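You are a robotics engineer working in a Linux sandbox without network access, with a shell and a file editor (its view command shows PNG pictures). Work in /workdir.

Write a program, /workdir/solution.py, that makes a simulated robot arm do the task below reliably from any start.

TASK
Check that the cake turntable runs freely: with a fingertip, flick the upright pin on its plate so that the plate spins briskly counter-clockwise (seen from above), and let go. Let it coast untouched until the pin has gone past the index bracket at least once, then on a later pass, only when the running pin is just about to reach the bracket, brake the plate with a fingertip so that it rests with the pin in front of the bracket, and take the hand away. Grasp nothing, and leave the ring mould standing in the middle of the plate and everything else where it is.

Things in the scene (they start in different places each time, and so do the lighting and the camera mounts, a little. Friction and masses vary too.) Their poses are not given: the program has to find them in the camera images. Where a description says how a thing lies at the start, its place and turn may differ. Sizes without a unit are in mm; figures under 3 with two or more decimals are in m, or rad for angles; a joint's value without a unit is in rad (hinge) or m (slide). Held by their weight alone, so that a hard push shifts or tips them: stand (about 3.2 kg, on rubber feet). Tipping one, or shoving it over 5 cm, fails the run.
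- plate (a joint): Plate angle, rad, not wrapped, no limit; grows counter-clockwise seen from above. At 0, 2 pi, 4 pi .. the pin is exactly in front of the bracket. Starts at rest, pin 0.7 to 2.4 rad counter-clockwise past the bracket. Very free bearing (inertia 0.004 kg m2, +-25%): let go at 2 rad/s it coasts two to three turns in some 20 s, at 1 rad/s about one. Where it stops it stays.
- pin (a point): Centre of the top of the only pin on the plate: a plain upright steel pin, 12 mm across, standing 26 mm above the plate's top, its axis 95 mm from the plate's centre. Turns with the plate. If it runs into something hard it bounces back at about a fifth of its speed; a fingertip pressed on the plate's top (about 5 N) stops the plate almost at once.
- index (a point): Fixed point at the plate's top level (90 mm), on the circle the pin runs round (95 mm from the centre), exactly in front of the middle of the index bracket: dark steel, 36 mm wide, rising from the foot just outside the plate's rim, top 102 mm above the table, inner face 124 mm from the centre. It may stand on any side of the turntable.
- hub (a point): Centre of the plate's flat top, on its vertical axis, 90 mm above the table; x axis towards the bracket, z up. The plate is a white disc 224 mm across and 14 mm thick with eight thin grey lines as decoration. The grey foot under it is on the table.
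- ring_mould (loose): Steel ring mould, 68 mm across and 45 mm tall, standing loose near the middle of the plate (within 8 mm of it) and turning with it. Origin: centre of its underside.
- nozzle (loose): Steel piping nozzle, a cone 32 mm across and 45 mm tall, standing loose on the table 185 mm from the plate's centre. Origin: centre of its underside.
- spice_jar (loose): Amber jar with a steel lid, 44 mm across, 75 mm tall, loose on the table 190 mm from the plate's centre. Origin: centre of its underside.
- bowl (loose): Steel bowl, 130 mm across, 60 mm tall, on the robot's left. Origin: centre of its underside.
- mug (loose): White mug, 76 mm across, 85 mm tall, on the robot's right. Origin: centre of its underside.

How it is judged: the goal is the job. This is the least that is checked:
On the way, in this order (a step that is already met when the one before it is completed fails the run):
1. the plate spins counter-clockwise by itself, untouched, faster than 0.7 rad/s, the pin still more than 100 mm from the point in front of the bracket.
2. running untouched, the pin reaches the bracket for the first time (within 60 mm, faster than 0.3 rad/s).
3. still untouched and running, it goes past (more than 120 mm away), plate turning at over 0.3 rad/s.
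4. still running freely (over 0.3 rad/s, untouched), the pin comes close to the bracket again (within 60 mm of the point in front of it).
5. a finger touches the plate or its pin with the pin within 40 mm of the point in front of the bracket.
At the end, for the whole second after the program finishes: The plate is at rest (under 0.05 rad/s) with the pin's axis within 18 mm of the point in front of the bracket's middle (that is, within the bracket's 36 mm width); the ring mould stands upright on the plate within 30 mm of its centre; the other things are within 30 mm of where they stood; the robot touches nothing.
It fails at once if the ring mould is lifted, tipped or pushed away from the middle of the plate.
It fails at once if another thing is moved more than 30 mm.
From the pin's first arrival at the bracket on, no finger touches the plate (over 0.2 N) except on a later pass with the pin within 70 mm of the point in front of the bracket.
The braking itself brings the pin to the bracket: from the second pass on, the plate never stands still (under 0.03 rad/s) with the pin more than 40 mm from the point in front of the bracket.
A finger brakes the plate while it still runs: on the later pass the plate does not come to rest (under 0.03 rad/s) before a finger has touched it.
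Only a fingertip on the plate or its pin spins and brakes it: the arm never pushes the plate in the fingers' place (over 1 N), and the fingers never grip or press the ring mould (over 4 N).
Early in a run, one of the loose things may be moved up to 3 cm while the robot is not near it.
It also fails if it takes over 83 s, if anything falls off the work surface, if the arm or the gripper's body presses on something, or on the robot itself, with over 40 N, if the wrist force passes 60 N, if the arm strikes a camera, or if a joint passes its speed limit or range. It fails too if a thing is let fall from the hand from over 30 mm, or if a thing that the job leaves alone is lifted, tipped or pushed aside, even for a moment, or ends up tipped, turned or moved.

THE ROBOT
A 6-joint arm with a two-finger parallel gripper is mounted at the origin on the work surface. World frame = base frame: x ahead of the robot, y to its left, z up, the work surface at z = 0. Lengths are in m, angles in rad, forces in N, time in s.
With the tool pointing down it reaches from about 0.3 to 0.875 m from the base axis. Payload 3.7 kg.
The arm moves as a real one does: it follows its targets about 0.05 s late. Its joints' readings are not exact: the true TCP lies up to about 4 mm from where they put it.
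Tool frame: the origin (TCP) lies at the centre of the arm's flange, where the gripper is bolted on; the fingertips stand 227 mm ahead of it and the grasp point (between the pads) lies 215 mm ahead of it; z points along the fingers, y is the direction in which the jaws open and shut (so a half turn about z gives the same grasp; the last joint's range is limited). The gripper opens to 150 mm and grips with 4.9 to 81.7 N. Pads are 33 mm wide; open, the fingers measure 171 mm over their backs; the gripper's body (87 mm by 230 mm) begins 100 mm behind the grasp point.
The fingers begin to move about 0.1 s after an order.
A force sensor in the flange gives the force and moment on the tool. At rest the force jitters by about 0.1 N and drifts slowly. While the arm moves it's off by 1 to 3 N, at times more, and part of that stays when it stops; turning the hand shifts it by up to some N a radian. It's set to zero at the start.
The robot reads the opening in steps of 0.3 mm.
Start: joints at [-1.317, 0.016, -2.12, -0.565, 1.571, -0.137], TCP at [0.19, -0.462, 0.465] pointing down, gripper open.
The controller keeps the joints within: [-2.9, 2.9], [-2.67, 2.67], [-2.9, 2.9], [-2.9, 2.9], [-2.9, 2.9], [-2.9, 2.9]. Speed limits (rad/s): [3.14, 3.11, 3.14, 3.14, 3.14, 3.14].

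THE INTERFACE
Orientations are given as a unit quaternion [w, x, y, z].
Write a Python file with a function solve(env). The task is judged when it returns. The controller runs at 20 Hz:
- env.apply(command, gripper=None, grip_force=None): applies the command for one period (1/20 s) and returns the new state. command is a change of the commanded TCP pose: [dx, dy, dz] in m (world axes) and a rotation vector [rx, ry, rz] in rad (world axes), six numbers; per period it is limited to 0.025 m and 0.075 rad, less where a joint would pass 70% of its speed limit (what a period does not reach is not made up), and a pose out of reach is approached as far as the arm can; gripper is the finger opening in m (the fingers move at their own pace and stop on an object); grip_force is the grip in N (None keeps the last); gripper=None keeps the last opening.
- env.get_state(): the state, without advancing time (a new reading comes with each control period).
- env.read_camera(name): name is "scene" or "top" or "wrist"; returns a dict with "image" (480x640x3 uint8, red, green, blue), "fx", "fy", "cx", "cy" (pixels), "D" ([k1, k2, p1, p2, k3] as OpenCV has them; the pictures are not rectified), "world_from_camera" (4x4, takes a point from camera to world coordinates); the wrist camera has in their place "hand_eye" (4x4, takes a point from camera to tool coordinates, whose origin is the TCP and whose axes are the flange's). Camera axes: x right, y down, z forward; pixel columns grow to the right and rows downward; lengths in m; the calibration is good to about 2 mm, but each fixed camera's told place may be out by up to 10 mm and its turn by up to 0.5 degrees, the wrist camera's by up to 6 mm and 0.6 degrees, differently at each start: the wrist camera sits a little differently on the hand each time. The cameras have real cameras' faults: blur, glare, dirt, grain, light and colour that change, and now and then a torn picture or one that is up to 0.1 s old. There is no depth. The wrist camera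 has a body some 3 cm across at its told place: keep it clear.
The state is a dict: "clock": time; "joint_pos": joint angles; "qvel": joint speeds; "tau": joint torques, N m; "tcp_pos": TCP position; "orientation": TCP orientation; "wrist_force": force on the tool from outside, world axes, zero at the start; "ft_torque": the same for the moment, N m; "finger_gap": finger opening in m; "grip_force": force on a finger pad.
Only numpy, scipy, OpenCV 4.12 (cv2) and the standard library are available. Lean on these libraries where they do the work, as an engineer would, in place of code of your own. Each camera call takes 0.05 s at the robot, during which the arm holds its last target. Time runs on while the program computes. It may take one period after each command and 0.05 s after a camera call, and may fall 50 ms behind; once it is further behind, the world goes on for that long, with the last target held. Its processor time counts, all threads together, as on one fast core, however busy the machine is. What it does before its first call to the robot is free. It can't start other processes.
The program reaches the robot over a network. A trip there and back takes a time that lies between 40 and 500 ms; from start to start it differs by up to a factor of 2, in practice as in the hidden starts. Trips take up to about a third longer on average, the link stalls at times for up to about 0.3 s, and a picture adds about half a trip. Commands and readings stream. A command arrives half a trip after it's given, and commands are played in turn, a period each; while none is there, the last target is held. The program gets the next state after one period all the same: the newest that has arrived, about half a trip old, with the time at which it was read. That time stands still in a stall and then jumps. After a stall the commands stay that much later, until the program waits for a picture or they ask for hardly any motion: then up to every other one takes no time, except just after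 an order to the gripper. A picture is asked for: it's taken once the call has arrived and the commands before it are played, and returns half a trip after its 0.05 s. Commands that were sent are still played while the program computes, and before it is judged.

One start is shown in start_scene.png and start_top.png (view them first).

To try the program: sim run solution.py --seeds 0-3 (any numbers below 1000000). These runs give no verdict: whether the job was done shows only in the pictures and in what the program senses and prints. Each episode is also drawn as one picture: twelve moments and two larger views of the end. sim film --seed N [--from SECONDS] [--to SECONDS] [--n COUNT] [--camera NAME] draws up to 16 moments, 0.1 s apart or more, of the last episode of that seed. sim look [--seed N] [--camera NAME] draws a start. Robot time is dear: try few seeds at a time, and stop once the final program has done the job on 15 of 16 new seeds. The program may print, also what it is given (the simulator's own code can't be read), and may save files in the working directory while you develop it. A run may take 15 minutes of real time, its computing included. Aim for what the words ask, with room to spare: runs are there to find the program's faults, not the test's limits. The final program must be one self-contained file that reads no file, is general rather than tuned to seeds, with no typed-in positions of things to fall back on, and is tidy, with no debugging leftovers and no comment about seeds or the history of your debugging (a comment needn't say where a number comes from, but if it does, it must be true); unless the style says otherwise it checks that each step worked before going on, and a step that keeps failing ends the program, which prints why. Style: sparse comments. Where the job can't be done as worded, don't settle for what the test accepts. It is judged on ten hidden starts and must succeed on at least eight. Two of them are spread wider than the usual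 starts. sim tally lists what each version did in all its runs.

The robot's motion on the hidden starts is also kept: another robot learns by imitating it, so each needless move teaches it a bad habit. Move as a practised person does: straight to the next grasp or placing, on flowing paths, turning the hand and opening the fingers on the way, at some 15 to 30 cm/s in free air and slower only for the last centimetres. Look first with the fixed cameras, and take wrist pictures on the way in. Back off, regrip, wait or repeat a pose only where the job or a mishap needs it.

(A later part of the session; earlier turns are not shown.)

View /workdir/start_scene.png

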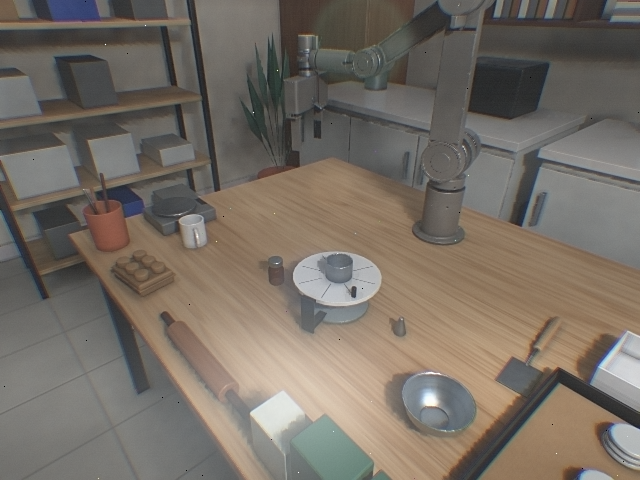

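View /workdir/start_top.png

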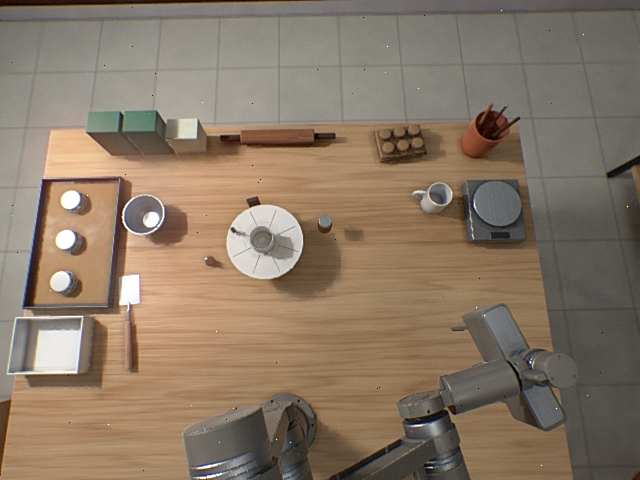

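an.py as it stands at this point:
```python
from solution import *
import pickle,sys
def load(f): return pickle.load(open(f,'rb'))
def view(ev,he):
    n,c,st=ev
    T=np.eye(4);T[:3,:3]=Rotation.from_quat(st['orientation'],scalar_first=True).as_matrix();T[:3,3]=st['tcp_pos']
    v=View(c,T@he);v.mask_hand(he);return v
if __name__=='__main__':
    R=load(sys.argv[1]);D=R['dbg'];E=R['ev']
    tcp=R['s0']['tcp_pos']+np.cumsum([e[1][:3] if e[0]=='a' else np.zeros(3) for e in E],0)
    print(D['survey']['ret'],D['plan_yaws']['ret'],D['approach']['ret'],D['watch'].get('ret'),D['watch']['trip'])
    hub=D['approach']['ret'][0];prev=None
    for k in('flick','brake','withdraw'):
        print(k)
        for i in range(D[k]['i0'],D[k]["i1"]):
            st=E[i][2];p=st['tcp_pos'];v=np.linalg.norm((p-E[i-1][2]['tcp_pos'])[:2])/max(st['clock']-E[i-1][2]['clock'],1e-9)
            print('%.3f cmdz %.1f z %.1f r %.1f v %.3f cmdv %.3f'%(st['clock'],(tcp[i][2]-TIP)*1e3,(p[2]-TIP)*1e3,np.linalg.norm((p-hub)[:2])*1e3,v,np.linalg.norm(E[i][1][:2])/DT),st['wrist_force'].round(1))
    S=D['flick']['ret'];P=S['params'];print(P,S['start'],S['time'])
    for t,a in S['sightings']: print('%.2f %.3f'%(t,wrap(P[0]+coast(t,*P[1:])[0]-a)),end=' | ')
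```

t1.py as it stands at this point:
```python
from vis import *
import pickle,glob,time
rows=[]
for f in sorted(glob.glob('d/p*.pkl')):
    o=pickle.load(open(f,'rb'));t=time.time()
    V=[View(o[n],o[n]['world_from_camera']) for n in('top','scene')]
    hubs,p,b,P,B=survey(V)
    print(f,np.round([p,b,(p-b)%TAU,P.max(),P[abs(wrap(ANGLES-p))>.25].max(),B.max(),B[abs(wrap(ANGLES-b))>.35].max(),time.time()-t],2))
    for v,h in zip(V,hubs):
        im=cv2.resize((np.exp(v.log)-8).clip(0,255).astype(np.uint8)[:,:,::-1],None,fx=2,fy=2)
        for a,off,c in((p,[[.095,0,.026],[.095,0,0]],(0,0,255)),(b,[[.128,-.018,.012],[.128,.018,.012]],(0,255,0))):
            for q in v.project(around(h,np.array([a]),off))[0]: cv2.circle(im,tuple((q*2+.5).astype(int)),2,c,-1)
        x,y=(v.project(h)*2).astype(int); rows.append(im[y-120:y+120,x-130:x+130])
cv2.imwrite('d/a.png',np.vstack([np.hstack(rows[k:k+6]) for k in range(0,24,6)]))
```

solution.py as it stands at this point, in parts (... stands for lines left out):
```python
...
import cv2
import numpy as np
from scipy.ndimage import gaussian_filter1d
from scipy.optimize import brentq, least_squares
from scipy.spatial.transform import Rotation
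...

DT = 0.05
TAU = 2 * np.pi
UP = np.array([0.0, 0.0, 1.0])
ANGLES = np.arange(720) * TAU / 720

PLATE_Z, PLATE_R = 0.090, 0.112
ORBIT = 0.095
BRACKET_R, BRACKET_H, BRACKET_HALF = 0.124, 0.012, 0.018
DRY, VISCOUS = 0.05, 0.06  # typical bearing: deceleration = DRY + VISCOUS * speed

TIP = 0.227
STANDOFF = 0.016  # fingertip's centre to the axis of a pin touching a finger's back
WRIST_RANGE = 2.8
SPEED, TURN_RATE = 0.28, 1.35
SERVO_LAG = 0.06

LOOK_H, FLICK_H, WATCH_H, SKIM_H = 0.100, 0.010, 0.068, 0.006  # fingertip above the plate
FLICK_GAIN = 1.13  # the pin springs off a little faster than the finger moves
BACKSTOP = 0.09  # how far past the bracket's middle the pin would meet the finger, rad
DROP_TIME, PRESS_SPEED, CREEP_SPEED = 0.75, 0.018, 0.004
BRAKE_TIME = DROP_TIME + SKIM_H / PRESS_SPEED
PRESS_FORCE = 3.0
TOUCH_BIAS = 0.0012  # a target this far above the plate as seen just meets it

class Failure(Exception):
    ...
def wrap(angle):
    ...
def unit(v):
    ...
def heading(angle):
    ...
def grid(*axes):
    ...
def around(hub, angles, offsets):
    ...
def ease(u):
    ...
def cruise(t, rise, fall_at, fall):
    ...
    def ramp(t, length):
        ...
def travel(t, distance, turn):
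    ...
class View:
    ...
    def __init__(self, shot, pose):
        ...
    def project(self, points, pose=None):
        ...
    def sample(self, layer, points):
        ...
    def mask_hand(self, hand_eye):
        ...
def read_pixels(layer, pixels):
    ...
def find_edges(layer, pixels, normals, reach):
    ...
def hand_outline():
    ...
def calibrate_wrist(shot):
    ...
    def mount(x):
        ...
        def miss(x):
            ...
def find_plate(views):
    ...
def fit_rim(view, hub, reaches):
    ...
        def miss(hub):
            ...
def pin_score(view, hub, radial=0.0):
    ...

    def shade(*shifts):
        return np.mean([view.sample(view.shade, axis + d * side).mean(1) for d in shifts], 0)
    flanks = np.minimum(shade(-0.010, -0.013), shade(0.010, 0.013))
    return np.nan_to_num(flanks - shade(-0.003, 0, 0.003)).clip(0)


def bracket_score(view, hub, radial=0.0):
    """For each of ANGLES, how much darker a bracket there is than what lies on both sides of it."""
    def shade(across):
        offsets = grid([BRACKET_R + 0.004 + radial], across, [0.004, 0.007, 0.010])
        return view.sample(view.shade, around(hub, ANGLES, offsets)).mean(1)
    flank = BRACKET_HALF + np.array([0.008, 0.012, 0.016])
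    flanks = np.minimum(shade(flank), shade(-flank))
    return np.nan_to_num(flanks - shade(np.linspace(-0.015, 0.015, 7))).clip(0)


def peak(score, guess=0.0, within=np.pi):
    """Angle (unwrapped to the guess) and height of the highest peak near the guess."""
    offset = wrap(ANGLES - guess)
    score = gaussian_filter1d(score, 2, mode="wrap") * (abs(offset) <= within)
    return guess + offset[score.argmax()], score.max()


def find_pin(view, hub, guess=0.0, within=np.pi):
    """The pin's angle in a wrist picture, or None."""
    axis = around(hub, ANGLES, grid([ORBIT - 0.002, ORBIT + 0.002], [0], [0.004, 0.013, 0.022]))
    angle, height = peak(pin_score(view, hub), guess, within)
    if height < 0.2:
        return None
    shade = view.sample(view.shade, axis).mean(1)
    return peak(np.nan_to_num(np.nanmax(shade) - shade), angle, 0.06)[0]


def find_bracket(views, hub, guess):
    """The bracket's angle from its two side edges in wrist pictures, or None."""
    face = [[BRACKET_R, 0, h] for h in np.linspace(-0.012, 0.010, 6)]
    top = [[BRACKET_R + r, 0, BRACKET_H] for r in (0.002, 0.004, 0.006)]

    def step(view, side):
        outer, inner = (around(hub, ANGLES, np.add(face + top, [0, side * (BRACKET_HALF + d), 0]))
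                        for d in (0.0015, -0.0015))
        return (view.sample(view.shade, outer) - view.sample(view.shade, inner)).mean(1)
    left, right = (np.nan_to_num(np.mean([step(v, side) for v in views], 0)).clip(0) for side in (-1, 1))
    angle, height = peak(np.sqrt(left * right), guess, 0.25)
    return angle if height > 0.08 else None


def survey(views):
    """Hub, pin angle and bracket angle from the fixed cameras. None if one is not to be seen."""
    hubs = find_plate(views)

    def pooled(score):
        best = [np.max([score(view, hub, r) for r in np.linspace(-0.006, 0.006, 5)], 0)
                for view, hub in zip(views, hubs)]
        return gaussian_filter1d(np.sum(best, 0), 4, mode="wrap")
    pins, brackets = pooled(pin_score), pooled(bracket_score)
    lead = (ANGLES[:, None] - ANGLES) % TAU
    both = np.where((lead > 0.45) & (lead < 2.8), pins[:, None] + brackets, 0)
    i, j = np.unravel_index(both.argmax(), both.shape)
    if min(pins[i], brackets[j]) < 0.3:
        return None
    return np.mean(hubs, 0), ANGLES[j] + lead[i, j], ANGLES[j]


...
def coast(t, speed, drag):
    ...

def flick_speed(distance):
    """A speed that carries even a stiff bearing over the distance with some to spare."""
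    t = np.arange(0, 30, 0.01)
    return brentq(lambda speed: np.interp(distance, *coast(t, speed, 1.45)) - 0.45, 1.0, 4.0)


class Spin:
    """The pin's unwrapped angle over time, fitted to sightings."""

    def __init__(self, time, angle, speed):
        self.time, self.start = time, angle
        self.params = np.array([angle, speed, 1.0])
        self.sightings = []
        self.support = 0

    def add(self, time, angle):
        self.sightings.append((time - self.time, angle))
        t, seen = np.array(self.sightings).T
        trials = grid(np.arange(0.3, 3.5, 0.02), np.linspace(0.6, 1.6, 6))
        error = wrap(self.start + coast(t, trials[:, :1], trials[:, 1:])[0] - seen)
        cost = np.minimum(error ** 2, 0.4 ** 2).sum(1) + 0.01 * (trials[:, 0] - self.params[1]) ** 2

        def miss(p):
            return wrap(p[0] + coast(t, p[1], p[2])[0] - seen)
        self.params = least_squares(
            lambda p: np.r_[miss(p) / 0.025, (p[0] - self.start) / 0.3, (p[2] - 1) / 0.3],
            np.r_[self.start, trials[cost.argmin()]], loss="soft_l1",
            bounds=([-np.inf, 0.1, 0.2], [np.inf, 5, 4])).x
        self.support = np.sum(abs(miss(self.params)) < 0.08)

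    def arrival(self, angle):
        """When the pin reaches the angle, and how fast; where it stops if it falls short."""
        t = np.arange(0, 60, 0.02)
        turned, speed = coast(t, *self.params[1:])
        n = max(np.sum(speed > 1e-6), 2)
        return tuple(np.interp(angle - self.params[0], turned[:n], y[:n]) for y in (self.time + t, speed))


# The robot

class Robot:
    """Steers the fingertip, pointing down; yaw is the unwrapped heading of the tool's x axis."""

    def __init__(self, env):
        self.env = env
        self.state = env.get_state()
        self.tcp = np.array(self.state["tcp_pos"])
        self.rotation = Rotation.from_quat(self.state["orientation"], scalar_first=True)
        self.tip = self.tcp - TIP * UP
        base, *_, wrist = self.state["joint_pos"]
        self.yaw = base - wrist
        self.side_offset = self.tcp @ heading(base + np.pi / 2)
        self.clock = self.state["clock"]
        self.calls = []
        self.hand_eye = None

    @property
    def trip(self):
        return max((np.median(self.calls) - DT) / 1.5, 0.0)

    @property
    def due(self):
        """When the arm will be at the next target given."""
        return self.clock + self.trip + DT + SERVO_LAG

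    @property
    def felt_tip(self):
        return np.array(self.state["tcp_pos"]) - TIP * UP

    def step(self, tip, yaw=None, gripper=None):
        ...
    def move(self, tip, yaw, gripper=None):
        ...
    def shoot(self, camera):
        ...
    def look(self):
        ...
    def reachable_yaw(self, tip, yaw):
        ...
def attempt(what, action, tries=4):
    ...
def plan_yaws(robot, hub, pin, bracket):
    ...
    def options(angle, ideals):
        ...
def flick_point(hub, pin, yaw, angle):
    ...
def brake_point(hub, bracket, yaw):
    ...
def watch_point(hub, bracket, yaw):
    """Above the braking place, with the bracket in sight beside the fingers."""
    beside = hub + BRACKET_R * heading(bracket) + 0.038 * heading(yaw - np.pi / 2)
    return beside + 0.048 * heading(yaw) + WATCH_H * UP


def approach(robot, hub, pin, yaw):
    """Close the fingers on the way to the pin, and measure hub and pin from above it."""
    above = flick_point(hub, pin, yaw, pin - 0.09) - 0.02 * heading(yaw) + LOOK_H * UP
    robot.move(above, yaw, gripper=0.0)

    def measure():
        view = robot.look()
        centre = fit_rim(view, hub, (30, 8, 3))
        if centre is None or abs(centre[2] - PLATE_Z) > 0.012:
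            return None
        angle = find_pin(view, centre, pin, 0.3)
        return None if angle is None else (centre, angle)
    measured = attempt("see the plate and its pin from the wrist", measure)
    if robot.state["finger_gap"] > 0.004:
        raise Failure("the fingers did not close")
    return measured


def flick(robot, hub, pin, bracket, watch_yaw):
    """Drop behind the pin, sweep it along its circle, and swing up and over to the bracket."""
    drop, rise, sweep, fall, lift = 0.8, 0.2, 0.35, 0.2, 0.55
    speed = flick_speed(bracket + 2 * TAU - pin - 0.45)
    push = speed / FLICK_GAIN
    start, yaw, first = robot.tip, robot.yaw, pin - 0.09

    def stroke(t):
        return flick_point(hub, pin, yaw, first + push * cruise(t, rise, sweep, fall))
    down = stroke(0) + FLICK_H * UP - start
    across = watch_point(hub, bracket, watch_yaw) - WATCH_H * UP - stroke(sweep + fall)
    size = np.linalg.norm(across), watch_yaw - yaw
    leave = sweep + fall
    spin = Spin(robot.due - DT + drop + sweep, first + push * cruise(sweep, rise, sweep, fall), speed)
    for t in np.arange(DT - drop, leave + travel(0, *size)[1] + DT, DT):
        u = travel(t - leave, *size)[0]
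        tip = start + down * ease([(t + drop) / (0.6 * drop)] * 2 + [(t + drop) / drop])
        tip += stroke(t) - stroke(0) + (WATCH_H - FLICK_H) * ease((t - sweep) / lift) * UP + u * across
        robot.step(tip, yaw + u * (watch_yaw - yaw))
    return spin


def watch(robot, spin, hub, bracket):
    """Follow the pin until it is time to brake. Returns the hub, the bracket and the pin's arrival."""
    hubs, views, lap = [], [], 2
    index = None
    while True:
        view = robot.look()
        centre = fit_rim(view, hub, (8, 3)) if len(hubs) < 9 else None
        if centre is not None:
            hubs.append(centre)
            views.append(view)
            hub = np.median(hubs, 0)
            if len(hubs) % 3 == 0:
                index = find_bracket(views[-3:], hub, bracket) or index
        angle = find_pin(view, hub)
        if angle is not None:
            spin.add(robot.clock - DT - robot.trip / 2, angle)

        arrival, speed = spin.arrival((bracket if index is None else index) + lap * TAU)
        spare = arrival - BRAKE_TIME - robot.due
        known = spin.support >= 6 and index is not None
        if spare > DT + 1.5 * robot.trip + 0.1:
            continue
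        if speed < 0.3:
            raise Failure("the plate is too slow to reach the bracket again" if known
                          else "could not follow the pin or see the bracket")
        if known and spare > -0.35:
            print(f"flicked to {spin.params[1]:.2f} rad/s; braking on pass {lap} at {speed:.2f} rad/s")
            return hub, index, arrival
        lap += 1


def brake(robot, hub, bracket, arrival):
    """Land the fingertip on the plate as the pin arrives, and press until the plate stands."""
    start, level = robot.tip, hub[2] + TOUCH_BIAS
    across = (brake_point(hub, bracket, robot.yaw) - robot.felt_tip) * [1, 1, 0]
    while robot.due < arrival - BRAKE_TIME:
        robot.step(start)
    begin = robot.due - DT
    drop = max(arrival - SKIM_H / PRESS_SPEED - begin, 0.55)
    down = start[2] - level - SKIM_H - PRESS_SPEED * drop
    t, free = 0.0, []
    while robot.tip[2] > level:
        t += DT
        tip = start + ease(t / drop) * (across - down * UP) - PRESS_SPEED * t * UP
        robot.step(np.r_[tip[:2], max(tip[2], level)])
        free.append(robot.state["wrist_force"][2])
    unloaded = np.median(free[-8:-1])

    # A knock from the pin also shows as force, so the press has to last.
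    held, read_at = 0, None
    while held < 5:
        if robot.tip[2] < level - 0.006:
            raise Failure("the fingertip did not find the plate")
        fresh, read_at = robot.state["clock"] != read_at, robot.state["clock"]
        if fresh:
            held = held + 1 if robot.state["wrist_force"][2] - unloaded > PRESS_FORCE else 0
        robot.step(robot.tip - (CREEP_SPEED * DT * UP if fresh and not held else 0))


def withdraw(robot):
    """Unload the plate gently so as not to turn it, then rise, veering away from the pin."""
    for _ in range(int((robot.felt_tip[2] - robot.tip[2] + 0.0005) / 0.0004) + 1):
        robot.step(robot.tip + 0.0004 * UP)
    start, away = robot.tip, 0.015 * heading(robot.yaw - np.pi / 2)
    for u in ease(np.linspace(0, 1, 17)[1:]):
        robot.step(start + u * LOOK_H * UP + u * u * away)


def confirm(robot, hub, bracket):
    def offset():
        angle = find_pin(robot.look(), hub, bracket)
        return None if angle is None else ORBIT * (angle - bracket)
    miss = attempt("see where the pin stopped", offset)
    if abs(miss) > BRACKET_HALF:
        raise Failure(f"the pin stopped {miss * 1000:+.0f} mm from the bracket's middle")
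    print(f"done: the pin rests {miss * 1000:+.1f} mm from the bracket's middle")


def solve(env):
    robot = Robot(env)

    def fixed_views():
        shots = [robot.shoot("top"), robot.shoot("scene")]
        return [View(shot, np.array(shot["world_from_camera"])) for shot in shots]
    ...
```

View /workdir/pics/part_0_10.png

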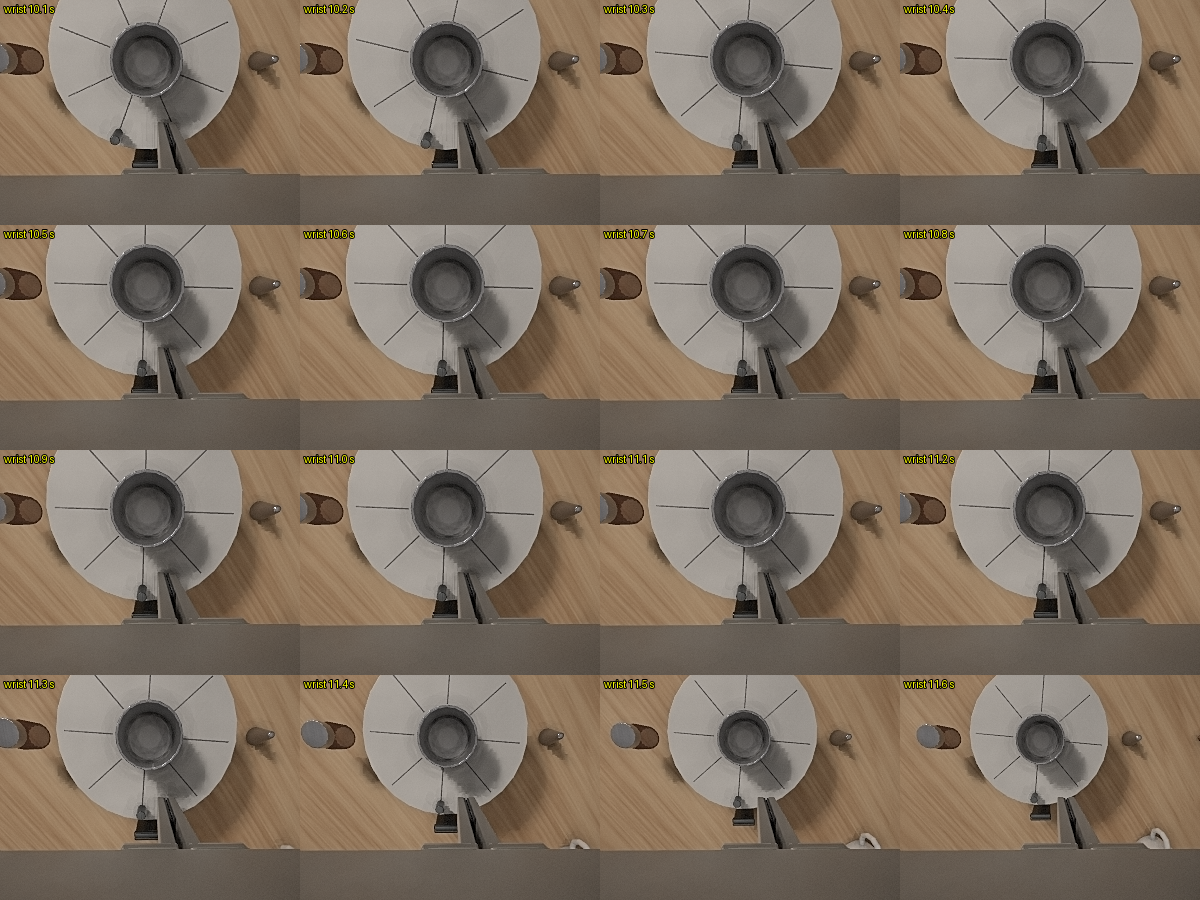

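```bash
cd /workdir; cat > t8.py <<'E'
from an import *
for f in sys.argv[1:]:
    R=load(f);E=R['ev'];D=R['dbg'];w=D['withdraw'];b=D['watch']['ret'][1];T=heading(b+np.pi/2);p0=E[w['i0']][2]['tcp_pos'];c=0
    for e in E[w['i0']:w['i0']+20]:
        c=c+e[1][:3];d=e[2]['tcp_pos']-p0;print('%.2f cmd z %.2f t %.2f  z %.2f t %.2f Fz %.1f Ft %.1f'%(e[2]['clock'],c[2]*1e3,c@T*1e3,d[2]*1e3,d@T*1e3,e[2]['wrist_force'][2],e[2]['wrist_force']@T))
    print()
E
python3 t8.py d/r92163903.pkl d/r92163928.pkl | cut -c1-70
cat > t9.py <<'E'
from an import *
import glob,os
def bs2(view,hub,dr=0):
    eye=view.pose[:3,3]
    axis=around(hub,ANGLES,grid([BRACKET_R+0.005+dr],[0],[0.009,0.005,0.0,-0.012,-0.025,-0.04,-0.055]))
    side=unit(np.cross(axis-eye,UP))
    tang=around(np.zeros(3),ANGLES,[[0,1,0]])
    c=abs((side*tang).sum(2,keepdims=True))
    half=BRACKET_HALF*c+0.004*np.sqrt(1-c*c)
    through=axis+(eye-axis)*((hub[2]-0.004-axis[...,2:])/(eye[2]-axis[...,2:])).clip(0)
    seen=np.linalg.norm((through-hub)[...,:2],axis=2)>PLATE_R+0.003
    def shade(*ps): return np.mean([view.sample(view.shade,axis+(k*half+d)*side) for k,d in ps],0)
    body=shade(*[(k,0) for k in(-.8,-.4,0,.4,.8)])
    L,Rr=(shade((s,s*.004),(s,s*.008)) for s in(-1,1))
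    w=seen/seen.sum(1,keepdims=True)
    body,L,Rr=((x*w).sum(1) for x in(body,L,Rr))
    return np.nan_to_num(np.minimum(L,Rr)-body).clip(0)
for f in sorted(glob.glob('d/r*.pkl'),key=os.path.getmtime):
    R=load(f);E=R['ev'];D=R['dbg'];w=D['watch'];b=w['ret'][1] if 'ret' in w else w['args'][1]+.26
    V=[View(e[1],e[1]['world_from_camera']) for e in E[:2]];H=find_plate(V);out=f
    for fn,sl in((bracket_score,np.linspace(-.006,.006,5)),(bs2,(-.003,0,.003))):
        each=[gaussian_filter1d(np.max([fn(v,h,r) for r in sl],0),4,mode='wrap') for v,h in zip(V,H)]
        for S in each+[sum(each)]:
            d=wrap(ANGLES-b);n=abs(d)<.2;out+=' %5.2f %.2f/%.2f'%(d[(S*n).argmax()],S[n].max(),S[~(abs(d)<.3)].max())
        out+=' |'
    print(out)
E
python3 t9.py
```

```text
10.68 cmd z 0.40 t 0.00  z 0.00 t 0.00 Fz 5.4 Ft 2.4
10.73 cmd z 0.80 t 0.00  z -0.01 t -0.00 Fz 5.3 Ft 2.4
10.78 cmd z 1.20 t 0.00  z 0.00 t 0.00 Fz 5.3 Ft 2.6
10.83 cmd z 1.60 t 0.00  z 0.00 t -0.02 Fz 4.4 Ft 2.7
10.88 cmd z 2.00 t 0.00  z -0.00 t -0.11 Fz 4.7 Ft 3.2
10.93 cmd z 2.40 t 0.00  z 0.03 t -0.26 Fz 3.1 Ft 3.2
10.98 cmd z 2.62 t 0.00  z 0.06 t -0.45 Fz 1.5 Ft 3.3
11.03 cmd z 4.01 t 0.00  z 0.16 t -0.61 Fz -0.1 Ft 2.8
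11.08 cmd z 7.28 t 0.04  z 0.47 t -0.63 Fz 0.0 Ft 3.2
11.13 cmd z 12.75 t 0.16  z 1.12 t -0.62 Fz 0.1 Ft 3.7
11.18 cmd z 20.40 t 0.49  z 2.91 t -0.62 Fz -1.6 Ft 3.9
11.24 cmd z 29.92 t 1.14  z 7.73 t -0.56 Fz -1.7 Ft 3.3
11.28 cmd z 40.80 t 2.21  z 13.32 t -0.35 Fz -1.2 Ft 3.6
11.33 cmd z 52.40 t 3.75  z 22.19 t 0.14 Fz -0.5 Ft 3.7
11.38 cmd z 64.00 t 5.69  z 32.99 t 1.02 Fz -1.2 Ft 3.4
11.43 cmd z 74.88 t 7.88  z 43.02 t 2.11 Fz -0.3 Ft 3.2
11.49 cmd z 84.40 t 10.09  z 59.86 t 4.50 Fz -0.7 Ft 3.7
11.53 cmd z 92.05 t 12.05  z 70.06 t 6.30 Fz -1.1 Ft 2.8
11.59 cmd z 97.52 t 13.57  z 82.90 t 8.96 Fz 1.1 Ft 4.3
11.64 cmd z 100.79 t 14.52  z 91.83 t 11.11 Fz 0.7 Ft 3.0

11.27 cmd z 0.40 t 0.00  z 0.00 t 0.00 Fz 5.1 Ft 1.6
11.32 cmd z 0.80 t 0.00  z 0.00 t 0.00 Fz 5.2 Ft 1.3
11.37 cmd z 1.20 t 0.00  z -0.00 t 0.00 Fz 5.2 Ft 1.3
11.42 cmd z 1.60 t 0.00  z 0.01 t 0.01 Fz 4.6 Ft 1.3
11.47 cmd z 2.00 t 0.00  z 0.02 t 0.07 Fz 4.1 Ft 0.6
11.51 cmd z 2.22 t 0.00  z 0.06 t 0.15 Fz 2.6 Ft 0.4
11.57 cmd z 3.61 t 0.00  z 0.11 t 0.30 Fz -0.1 Ft 0.7
11.62 cmd z 6.88 t 0.04  z 0.20 t 0.42 Fz -0.8 Ft 0.9
11.67 cmd z 12.35 t 0.16  z 0.60 t 0.50 Fz -1.4 Ft 1.0
11.72 cmd z 20.00 t 0.49  z 2.06 t 0.57 Fz -2.4 Ft 0.7
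11.77 cmd z 29.52 t 1.14  z 5.64 t 0.66 Fz -2.5 Ft 0.4
11.81 cmd z 40.40 t 2.21  z 10.61 t 0.77 Fz -2.3 Ft 0.4
11.87 cmd z 52.00 t 3.75  z 20.38 t 1.16 Fz -0.7 Ft 1.1
11.92 cmd z 63.60 t 5.69  z 30.90 t 1.89 Fz -1.7 Ft 0.6
11.97 cmd z 74.48 t 7.88  z 42.78 t 3.09 Fz -0.8 Ft 0.4
12.02 cmd z 84.00 t 10.08  z 55.28 t 4.74 Fz -0.4 Ft 0.1
12.07 cmd z 91.65 t 12.05  z 67.57 t 6.79 Fz -1.2 Ft 0.8
12.12 cmd z 97.12 t 13.57  z 78.86 t 9.05 Fz -1.2 Ft 0.9
12.12 cmd z 100.39 t 14.52  z 78.86 t 9.05 Fz -1.2 Ft 0.9
12.12 cmd z 101.78 t 14.93  z 78.86 t 9.05 Fz -1.2 Ft 0.9

d/r92161559.pkl  0.19 0.30/0.19  0.02 0.81/0.53  0.03 0.82/0.63 |  0.15 0.27/0.07 -0.04 0.72/0.36 -0.06 0.85/0.36 |
d/r92162325.pkl  0.03 0.31/0.38 -0.02 1.25/0.09 -0.01 1.53/0.41 |  0.00 0.25/0.10 -0.01 1.09/0.12 -0.01 1.33/0.13 |
d/r92162334.pkl  0.01 1.04/0.07 -0.01 0.35/0.03  0.01 1.38/0.07 |  0.01 0.90/0.08  0.00 0.47/0.10  0.01 1.37/0.14 |
d/r92162358.pkl -0.10 0.81/0.35  0.00 1.25/0.05 -0.03 1.74/0.38 | -0.14 0.84/0.15  0.01 1.10/0.18  0.02 1.38/0.18 |
d/r92162359.pkl -0.16 0.41/0.38  0.01 1.26/1.14  0.00 1.59/1.14 |  0.05 0.74/0.25  0.10 1.25/0.54  0.08 1.96/0.68 |
d/r92162537.pkl -0.19 0.58/0.31  0.06 0.69/0.18  0.06 0.70/0.31 | -0.16 0.55/0.38  0.05 0.58/0.16  0.08 0.73/0.39 |
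d/r92162541.pkl -0.06 0.61/0.18  0.03 0.51/0.46 -0.02 0.89/0.46 | -0.10 0.58/0.15  0.10 0.65/0.39 -0.01 1.03/0.45 |
d/r92163903.pkl -0.10 0.74/0.07  0.01 1.24/0.27 -0.01 1.69/0.27 | -0.19 0.33/0.17  0.01 1.05/0.20  0.02 1.21/0.22 |
d/r92163913.pkl  0.03 0.29/0.25 -0.03 1.40/0.30 -0.02 1.60/0.30 |  0.03 0.23/0.17 -0.02 1.00/0.27  0.00 1.18/0.28 |
d/r92163928.pkl  0.15 0.57/0.42  0.01 0.73/0.28  0.03 1.24/0.42 |  0.15 0.89/0.32  0.05 0.60/0.27  0.09 1.38/0.32 |
d/r92163968.pkl  0.05 0.91/0.25 -0.02 1.06/0.75  0.00 1.86/0.98 |  0.05 0.81/0.19  0.07 0.77/0.34  0.05 1.58/0.53 |
d/r92164084.pkl -0.19 0.18/0.32  0.06 0.88/0.43  0.06 0.88/0.43 | -0.15 0.20/0.27  0.07 0.84/0.37  0.06 0.91/0.41 |
d/r92165408.pkl -0.20 0.67/0.73 -0.02 0.75/0.14 -0.02 0.75/0.73 | -0.19 0.57/0.36 -0.02 0.57/0.17 -0.05 0.71/0.39 |
```

```bash
cd /workdir; python3 - <<'E'
s=open('solution.py').read()
def rep(a,b,new):
    global s
    i=s.index(a);j=s.index(b,i);s=s[:i]+new+s[j:]
rep('def bracket_score','def peak','''def bracket_score(view, hub, radial=0.0):
    """The same for the bracket, over the part of it that the plate does not hide."""
    eye = view.pose[:3, 3]
    heights = [0.009, 0.005, 0.0, -0.012, -0.025, -0.04, -0.055]
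    axis = around(hub, ANGLES, grid([BRACKET_R + 0.005 + radial], [0], heights))
    side = unit(np.cross(axis - eye, UP))
    facing = abs((side * around(np.zeros(3), ANGLES, [[0, 1, 0]])).sum(2, keepdims=True))
    half = BRACKET_HALF * facing + 0.004 * np.sqrt((1 - facing ** 2).clip(0))
    crossing = axis + (eye - axis) * ((hub[2] - 0.004 - axis[..., 2:]) / (eye[2] - axis[..., 2:])).clip(0)
    seen = np.linalg.norm((crossing - hub)[..., :2], axis=2) > PLATE_R + 0.003

    def shade(*shifts):
        return np.average(np.mean([view.sample(view.shade, axis + d * side) for d in shifts], 0), 1, seen)
    flanks = np.minimum(shade(-half - 0.004, -half - 0.008), shade(half + 0.004, half + 0.008))
    return np.nan_to_num(flanks - shade(*(k * half for k in np.linspace(-0.8, 0.8, 5)))).clip(0)


''')
rep('def find_pin','def find_bracket','''def find_pin(view, hub):
    """The pin's rough angle in a wrist picture, or None."""
    angle, height = peak(pin_score(view, hub))
    return angle if height > 0.2 else None


def find_lines(view, hub):
    """The angle of one of the plate's eight lines (the pin stands on one too), or None."""
    shade = view.sample(view.shade, around(hub, ANGLES, grid(np.linspace(0.058, 0.098, 14), [0], [0])))
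    dark = np.minimum(np.roll(shade, 8, 0), np.roll(shade, -8, 0)) - shade
    score = np.nan_to_num(dark).clip(0, 0.15).mean(1).reshape(LINES, -1).mean(0)
    score = gaussian_filter1d(score, 1.5, mode="wrap")
    return ANGLES[score.argmax()] if score.max() > 3 * np.median(score) + 0.004 else None


def line_offset(angle):
    return wrap(LINES * angle) / LINES


''')
s=s.replace("ORBIT = 0.095\n","ORBIT = 0.095\nLINES = 8\n")
s=s.replace("guess, 0.25)\n    return angle if height > 0.08","guess, 0.4)\n    return angle if height > 0.08")
rep('    def pooled','    lead =','''    def pooled(score, weights):
        best = [np.max([score(view, hub, r) for r in (-0.004, 0, 0.004)], 0)
                for view, hub in zip(views, hubs)]
        return gaussian_filter1d(np.dot(weights, best), 4, mode="wrap")
    # From above, the bracket is hard to tell from the plate's shadow.
    pins, brackets = pooled(pin_score, [1, 1]), pooled(bracket_score, [0.4, 1])
''')
s=s.replace("brackets[j]) < 0.3","brackets[j]) < 0.25")
s=s.replace('from the fixed cameras. None if one is not to be seen.','from the top and scene views. None if one is not to be seen.')
rep('class Spin','    def arrival','''class Spin:
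    """The pin's unwrapped angle over time, fitted to sightings of the pin and of the lines."""

    def __init__(self, time, angle, speed):
        self.time, self.start = time, angle
        self.params = np.array([angle, speed, 1.0])
        self.pins, self.lines = [], []
        self.known = False

    def add(self, time, pin, line):
        for sightings, angle in ((self.pins, pin), (self.lines, line)):
            if angle is not None:
                sightings.append((time - self.time, angle))
        if not self.pins or not self.lines:
            return
        pins, lines = np.array(self.pins).T, np.array(self.lines).T

        def misses(angle, speed, drag):
            return (wrap(angle + coast(pins[0], speed, drag)[0] - pins[1]),
                    line_offset(angle + coast(lines[0], speed, drag)[0] - lines[1]))

        def residuals(p):
            pin_miss, line_miss = misses(*p)
            return np.r_[pin_miss / 0.05, line_miss / 0.015, (p[0] - self.start) / 0.2, (p[2] - 1) / 0.25]
        trials = grid([self.start], np.arange(0.3, 3.2, 0.02), np.linspace(0.6, 1.6, 11))
        pin_miss, line_miss = misses(*trials.T[..., None])
        cost = abs(pin_miss).clip(0, 0.4).sum(1) + abs(line_miss).clip(0, 0.15).sum(1)
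        self.params = least_squares(residuals, trials[cost.argmin()], loss="cauchy",
                                    bounds=([-np.inf, 0.1, 0.2], [np.inf, 5, 4])).x
        pin_miss, line_miss = misses(*self.params)
        self.known = np.sum(abs(pin_miss) < 0.1) >= 3 and np.sum(abs(line_miss) < 0.04) >= 8

''')
s=s.replace("beside = hub + BRACKET_R * heading(bracket) + 0.038","beside = hub + BRACKET_R * heading(bracket) + 0.050")
s=s.replace('''        angle = find_pin(view, centre, pin, 0.3)
        return None if angle is None else (centre, angle)''','''        line = find_lines(view, centre)
        return None if line is None else (centre, pin + line_offset(line - pin))''')
s=s.replace("see the plate and its pin from the wrist","see the plate from the wrist")
s=s.replace("pin - 0.09","pin - RUN_UP").replace("FLICK_GAIN =","RUN_UP = 0.09  # how far behind the pin the flick starts, rad\nFLICK_GAIN =")
rep('def watch(','def brake(','''def watch(robot, spin, hub, bracket):
    """Follow the pin until it is time to brake. Returns the hub, the bracket and the pin's arrival."""
    hubs, views, index, lap = [], [], None, 2
    while True:
        view = robot.look()
        centre = fit_rim(view, hub, (8, 3)) if len(hubs) < 9 else None
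        if centre is not None:
            hubs.append(centre)
            views.append(view)
            hub = np.median(hubs, 0)
        spin.add(robot.picture_time, find_pin(view, hub), find_lines(view, hub))
        if centre is not None and len(views) % 3 == 0:
            found = find_bracket(views[-3:], hub, bracket)
            index = index if found is None else found
            if index is None and len(views) == 3:  # it may be behind the fingers
                robot.move(watch_point(hub, bracket + 0.3, robot.yaw), robot.yaw)

        arrival, speed = spin.arrival((bracket if index is None else index) + lap * TAU)
        spare = arrival - BRAKE_TIME - robot.due
        if spare > 3 * DT + 1.5 * robot.trip:
            continue
        if spin.known and index is not None and speed > 0.3 and spare > -0.45:
            print(f"flicked to {spin.params[1]:.2f} rad/s; braking on pass {lap} at {speed:.2f} rad/s")
            return hub, index, arrival
        if speed <= 0.3:
            raise Failure("could not see the bracket" if index is None else
                          "could not follow the pin" if not spin.known else
                          "the plate is too slow to reach the bracket again")
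        lap += 1


''')
s=s.replace('''    @property
    def felt_tip''','''    @property
    def picture_time(self):
        """When the picture that has just arrived was taken."""
        return self.clock - DT - self.trip / 2

    @property
    def felt_tip''')
rep('def withdraw','    start, away','''def withdraw(robot):
    """Unload the plate gently so as not to turn it, then rise, veering away from the pin."""
    surface = robot.felt_tip[2]
    while robot.tip[2] < surface + 0.0005:
        robot.step(robot.tip + (0.008 if robot.tip[2] < surface - 0.0012 else 0.003) * DT * UP)
''')
s=s.replace("away = robot.tip, 0.015","away = robot.tip, 0.020")
rep('def confirm','    if abs(miss)','''def confirm(robot, hub, bracket):
    def offset():
        view = robot.look()
        line = find_lines(view, hub)
        if line is None:
            return None
        pin = find_pin(view, hub)
        pin = bracket if pin is None else pin
        return ORBIT * wrap(pin + line_offset(line - pin) - bracket)
    miss = attempt("see where the pin stopped", offset)
''')
open('solution.py','w').write(s)
E
cat > probe.py <<'E'
import pickle, time
def solve(env):
    pickle.dump({n:env.read_camera(n) for n in ["top","scene","wrist"]},open('d/q%d.pkl'%(time.time_ns()//1000),'wb'))
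E
sim run probe.py --seeds 100-123 | tail -1
cat > t1.py <<'E'
from an import *
import glob
rows=[]
for f in sorted(glob.glob('d/q*.pkl')):
    o=load(f);V=[View(o[n],o[n]['world_from_camera']) for n in('top','scene')]
    hubs=find_plate(V);h,p,b=survey(V);he=calibrate_wrist(o['wrist'])
    B=gaussian_filter1d(np.dot([.4,1],[np.max([bracket_score(v,h,r) for r in(-.004,0,.004)],0) for v,h in zip(V,hubs)]),4,mode='wrap');d=abs(wrap(ANGLES-b));lead=(p-ANGLES)%TAU
    print(h.round(3),'lead %.2f b %.2f  %.2f/%.2f'%(p-b,wrap(b),B[d<.1].max(),B[(d>.3)&(lead>.45)&(lead<2.8)].max()),None if he is None else ((he-o['wrist']['hand_eye'])[:3,3]*1e3).round(1))
    for v,h in zip(V,hubs):
        im=cv2.resize(v.rgb.astype(np.uint8)[:,:,::-1],None,fx=1.7,fy=1.7)
        for a,off,c in((p,[[.095,0,.026]],(0,0,255)),(b,[[.128,-.018,.012],[.128,.018,.012]],(0,255,0))):
            for q in v.project(around(h,np.array([a]),off))[0]: cv2.circle(im,tuple((q*1.7+.7).astype(int)),2,c,-1)
        x,y=(v.project(h)*1.7).astype(int); rows.append(im[y-90:y+90,x-105:x+105])
cv2.imwrite('d/a.png',np.vstack([np.hstack(rows[k:k+8]) for k in range(0,48,8)]))
E
python3 t1.py
cat > t10.py <<'E'
from an import *
import solution,glob,os,time
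pk=solution.peak
def spy(score,guess=0.,within=np.pi):
    r=pk(score,guess,within)
    if within==.4: print('br %.3f %.2f 2nd %.2f'%(r[0]-guess,r[1],gaussian_filter1d(score,2)[(abs(wrap(ANGLES-guess))<.4)&(abs(wrap(ANGLES-r[0]))>.08)].max()),end=' ')
    return r
solution.peak=spy
for f in sorted(glob.glob('d/r*.pkl'),key=os.path.getmtime)[-int(sys.argv[1]):]:
    R=load(f);E=R['ev'];D=R['dbg'];he=D['approach']['he'];S=D['flick']['ret'];w=D['watch']
    if 'ret' in w: hub,b,arr=w['ret']
    else: hub=fit_rim(view(E[w['i0']+3],he),w['args'][0],(8,3));b=w['args'][1]+.24;arr=0
    sp=Spin(S['time'],S['start'],2.);Vs=[];A=[];T=0
    for e in E[w['i0']:w.get('i1',999)]:
        if e[0]!='wrist':continue
        t0=time.time();v=view(e,he);Vs.append(v);sp.add(e[2]['clock']-DT-w['trip']/2,find_pin(v,hub),find_lines(v,hub));A.append(sp.arrival(b+2*TAU)[0]);T=max(T,time.time()-t0)
    find_bracket(Vs[:3],hub,b);find_bracket(Vs[6:9],hub,b)
    v=view(E[D['approach']['i1']-1],he);l=find_lines(v,D['approach']['ret'][0])
    print(len(sp.lines),len(Vs),sp.known,sp.params.round(2),(np.array(A[-10::2])-A[-1]).round(2),'%.3f T %.3f'%(A[-1]-arr,T),'look',None if l is None else round(line_offset(l-D['survey']['ret'][1]),3))
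E
python3 t10.py 13
```

View /workdir/d/a.png

```text
24 run
[ 0.539 -0.008  0.09 ] lead 2.37 b -2.87  1.33/0.10 [3.3 0.1 1.1]
[0.591 0.07  0.09 ] lead 1.20 b 0.58  0.75/0.15 [ 1.5 -1.   2.4]
[ 0.566 -0.107  0.09 ] lead 2.06 b 2.36  1.15/0.40 [ 1.3 -3.5  0.1]
[0.593 0.046 0.09 ] lead 1.78 b -1.17  1.14/0.27 [-3.3  0.6 -4.7]
[ 0.561 -0.016  0.09 ] lead 1.35 b -2.33  1.14/0.05 [2.6 1.4 2.2]
[ 0.476 -0.25   0.09 ] lead 2.38 b -0.24  1.02/0.65 [-1.1 -1.9  2.8]
[ 0.549 -0.094  0.09 ] lead 1.53 b 1.48  0.92/0.24 [-0.3 -2.3 -1.3]
[0.519 0.07  0.09 ] lead 1.42 b -0.01  0.77/0.15 [-1.5 -5.3  1.5]
[ 0.642 -0.007  0.09 ] lead 1.72 b -1.05  1.03/0.45 [-1.6 -5.6  1.4]
[ 0.569 -0.017  0.09 ] lead 1.07 b -0.88  0.93/0.50 [ 3.5 -0.5 -2.6]
[0.626 0.002 0.09 ] lead 1.99 b 0.98  0.98/0.17 [ 1.8 -1.9  1.6]
[0.536 0.041 0.09 ] lead 1.11 b -0.01  0.65/0.50 [ 3.7 -0.7  3.7]
[0.528 0.094 0.09 ] lead 0.86 b -3.01  0.94/0.14 [-1.3 -4.   2.1]
[ 0.561 -0.094  0.09 ] lead 1.47 b 0.68  0.71/0.13 [-5.9 -0.4  1.1]
[ 0.488 -0.155  0.09 ] lead 1.76 b 1.27  0.70/0.09 [ 1.5 -1.2 -2.4]
[ 0.564 -0.059  0.09 ] lead 0.59 b 2.10  0.94/0.16 [-2.5 -1.  -5.2]
[0.614 0.103 0.09 ] lead 1.72 b 2.64  1.06/0.51 [-5.   2.1 -0.2]
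[ 0.557 -0.086  0.09 ] lead 1.59 b -0.89  0.82/0.60 [-3.1 -0.7 -4.6]
[0.501 0.092 0.09 ] lead 1.95 b -2.19  0.65/0.04 [ 4.7 -2.   2.6]
[0.597 0.067 0.09 ] lead 1.58 b -1.73  0.93/0.20 [-2.2  0.8 -1.8]
[ 0.578 -0.154  0.09 ] lead 1.71 b 0.93  0.62/0.24 [-0.8  1.9 -0.6]
[ 0.548 -0.017  0.09 ] lead 1.70 b 0.49  0.94/0.12 [-4.1 -4.3  3. ]
[ 0.482 -0.232  0.09 ] lead 0.99 b -1.95  0.36/0.19 [0.8 0.4 3. ]
[ 0.513 -0.005  0.09 ] lead 2.05 b -1.76  0.77/0.12 [ 1.6 -2.1 -3. ]
br 0.000 0.15 2nd 0.03 br 0.000 0.15 2nd 0.02 21 21 True [4.45 2.38 1.04] [-0.01 -0.06 -0.04 -0.01 -0.  ] 0.020 T 0.012 look 0.009
br 0.000 0.23 2nd 0.01 br 0.000 0.22 2nd 0.01 21 21 True [5.44 2.34 0.77] [ 0.1   0.1   0.03  0.02 -0.03] -0.050 T 0.012 look -0.009
br 0.000 0.31 2nd 0.02 br 0.000 0.31 2nd 0.02 21 21 True [1.79 2.24 0.83] [-0.01  0.02  0.03  0.04  0.01] -0.019 T 0.010 look 0.009
br 0.000 0.19 2nd 0.01 br 0.000 0.19 2nd 0.00 28 28 True [5.88 2.13 0.91] [ 0.02 -0.03 -0.03 -0.02 -0.02] -0.040 T 0.011 look -0.009
br 0.000 0.28 2nd 0.01 br 0.000 0.28 2nd 0.01 28 28 True [6.17 2.16 0.99] [-0.04 -0.01 -0.02 -0.01 -0.01] -0.039 T 0.012 look -0.0
br 0.009 0.10 2nd 0.02 br 0.000 0.10 2nd 0.03 25 25 True [6.26 2.11 1.08] [ 0.03  0.14 -0.   -0.01  0.  ] -0.012 T 0.011 look -0.026
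br -0.009 0.15 2nd 0.03 br 0.000 0.13 2nd 0.03 26 26 True [8.33 2.01 1.08] [ 0.03  0.01 -0.    0.02  0.01] -0.046 T 0.010 look 0.009
br 0.000 0.18 2nd 0.02 br 0.000 0.19 2nd 0.02 20 20 True [6.14 2.11 0.81] [0.09 0.08 0.07 0.01 0.02] 0.003 T 0.010 look 0.026
br 0.000 0.29 2nd 0.01 br 0.000 0.29 2nd 0.01 22 22 True [4.42 2.18 1.04] [-0.09 -0.01 -0.02  0.    0.02] -0.031 T 0.011 look -0.009
br 0.000 0.18 2nd 0.01 br 0.000 0.18 2nd 0.01 22 22 True [4.09 2.01 0.78] [ 0.06 -0.01  0.   -0.02  0.01] -0.041 T 0.009 look 0.0
br 0.000 0.22 2nd 0.02 br 0.000 0.23 2nd 0.03 33 33 True [4.42 2.02 1.12] [0.06 0.03 0.04 0.02 0.01] -0.043 T 0.011 look 0.009
br 0.000 0.19 2nd 0.05 br 0.000 0.19 2nd 0.06 24 24 True [6.08 2.06 0.81] [ 0.04  0.03  0.03 -0.   -0.  ] 0.008 T 0.009 look -0.009
br -0.205 0.00 2nd 0.00 br -0.196 0.00 2nd 0.00 44 44 True [5.86 2.28 0.79] [-0.  0.  0.  0.  0.] 10.855 T 0.012 look 0.017
```

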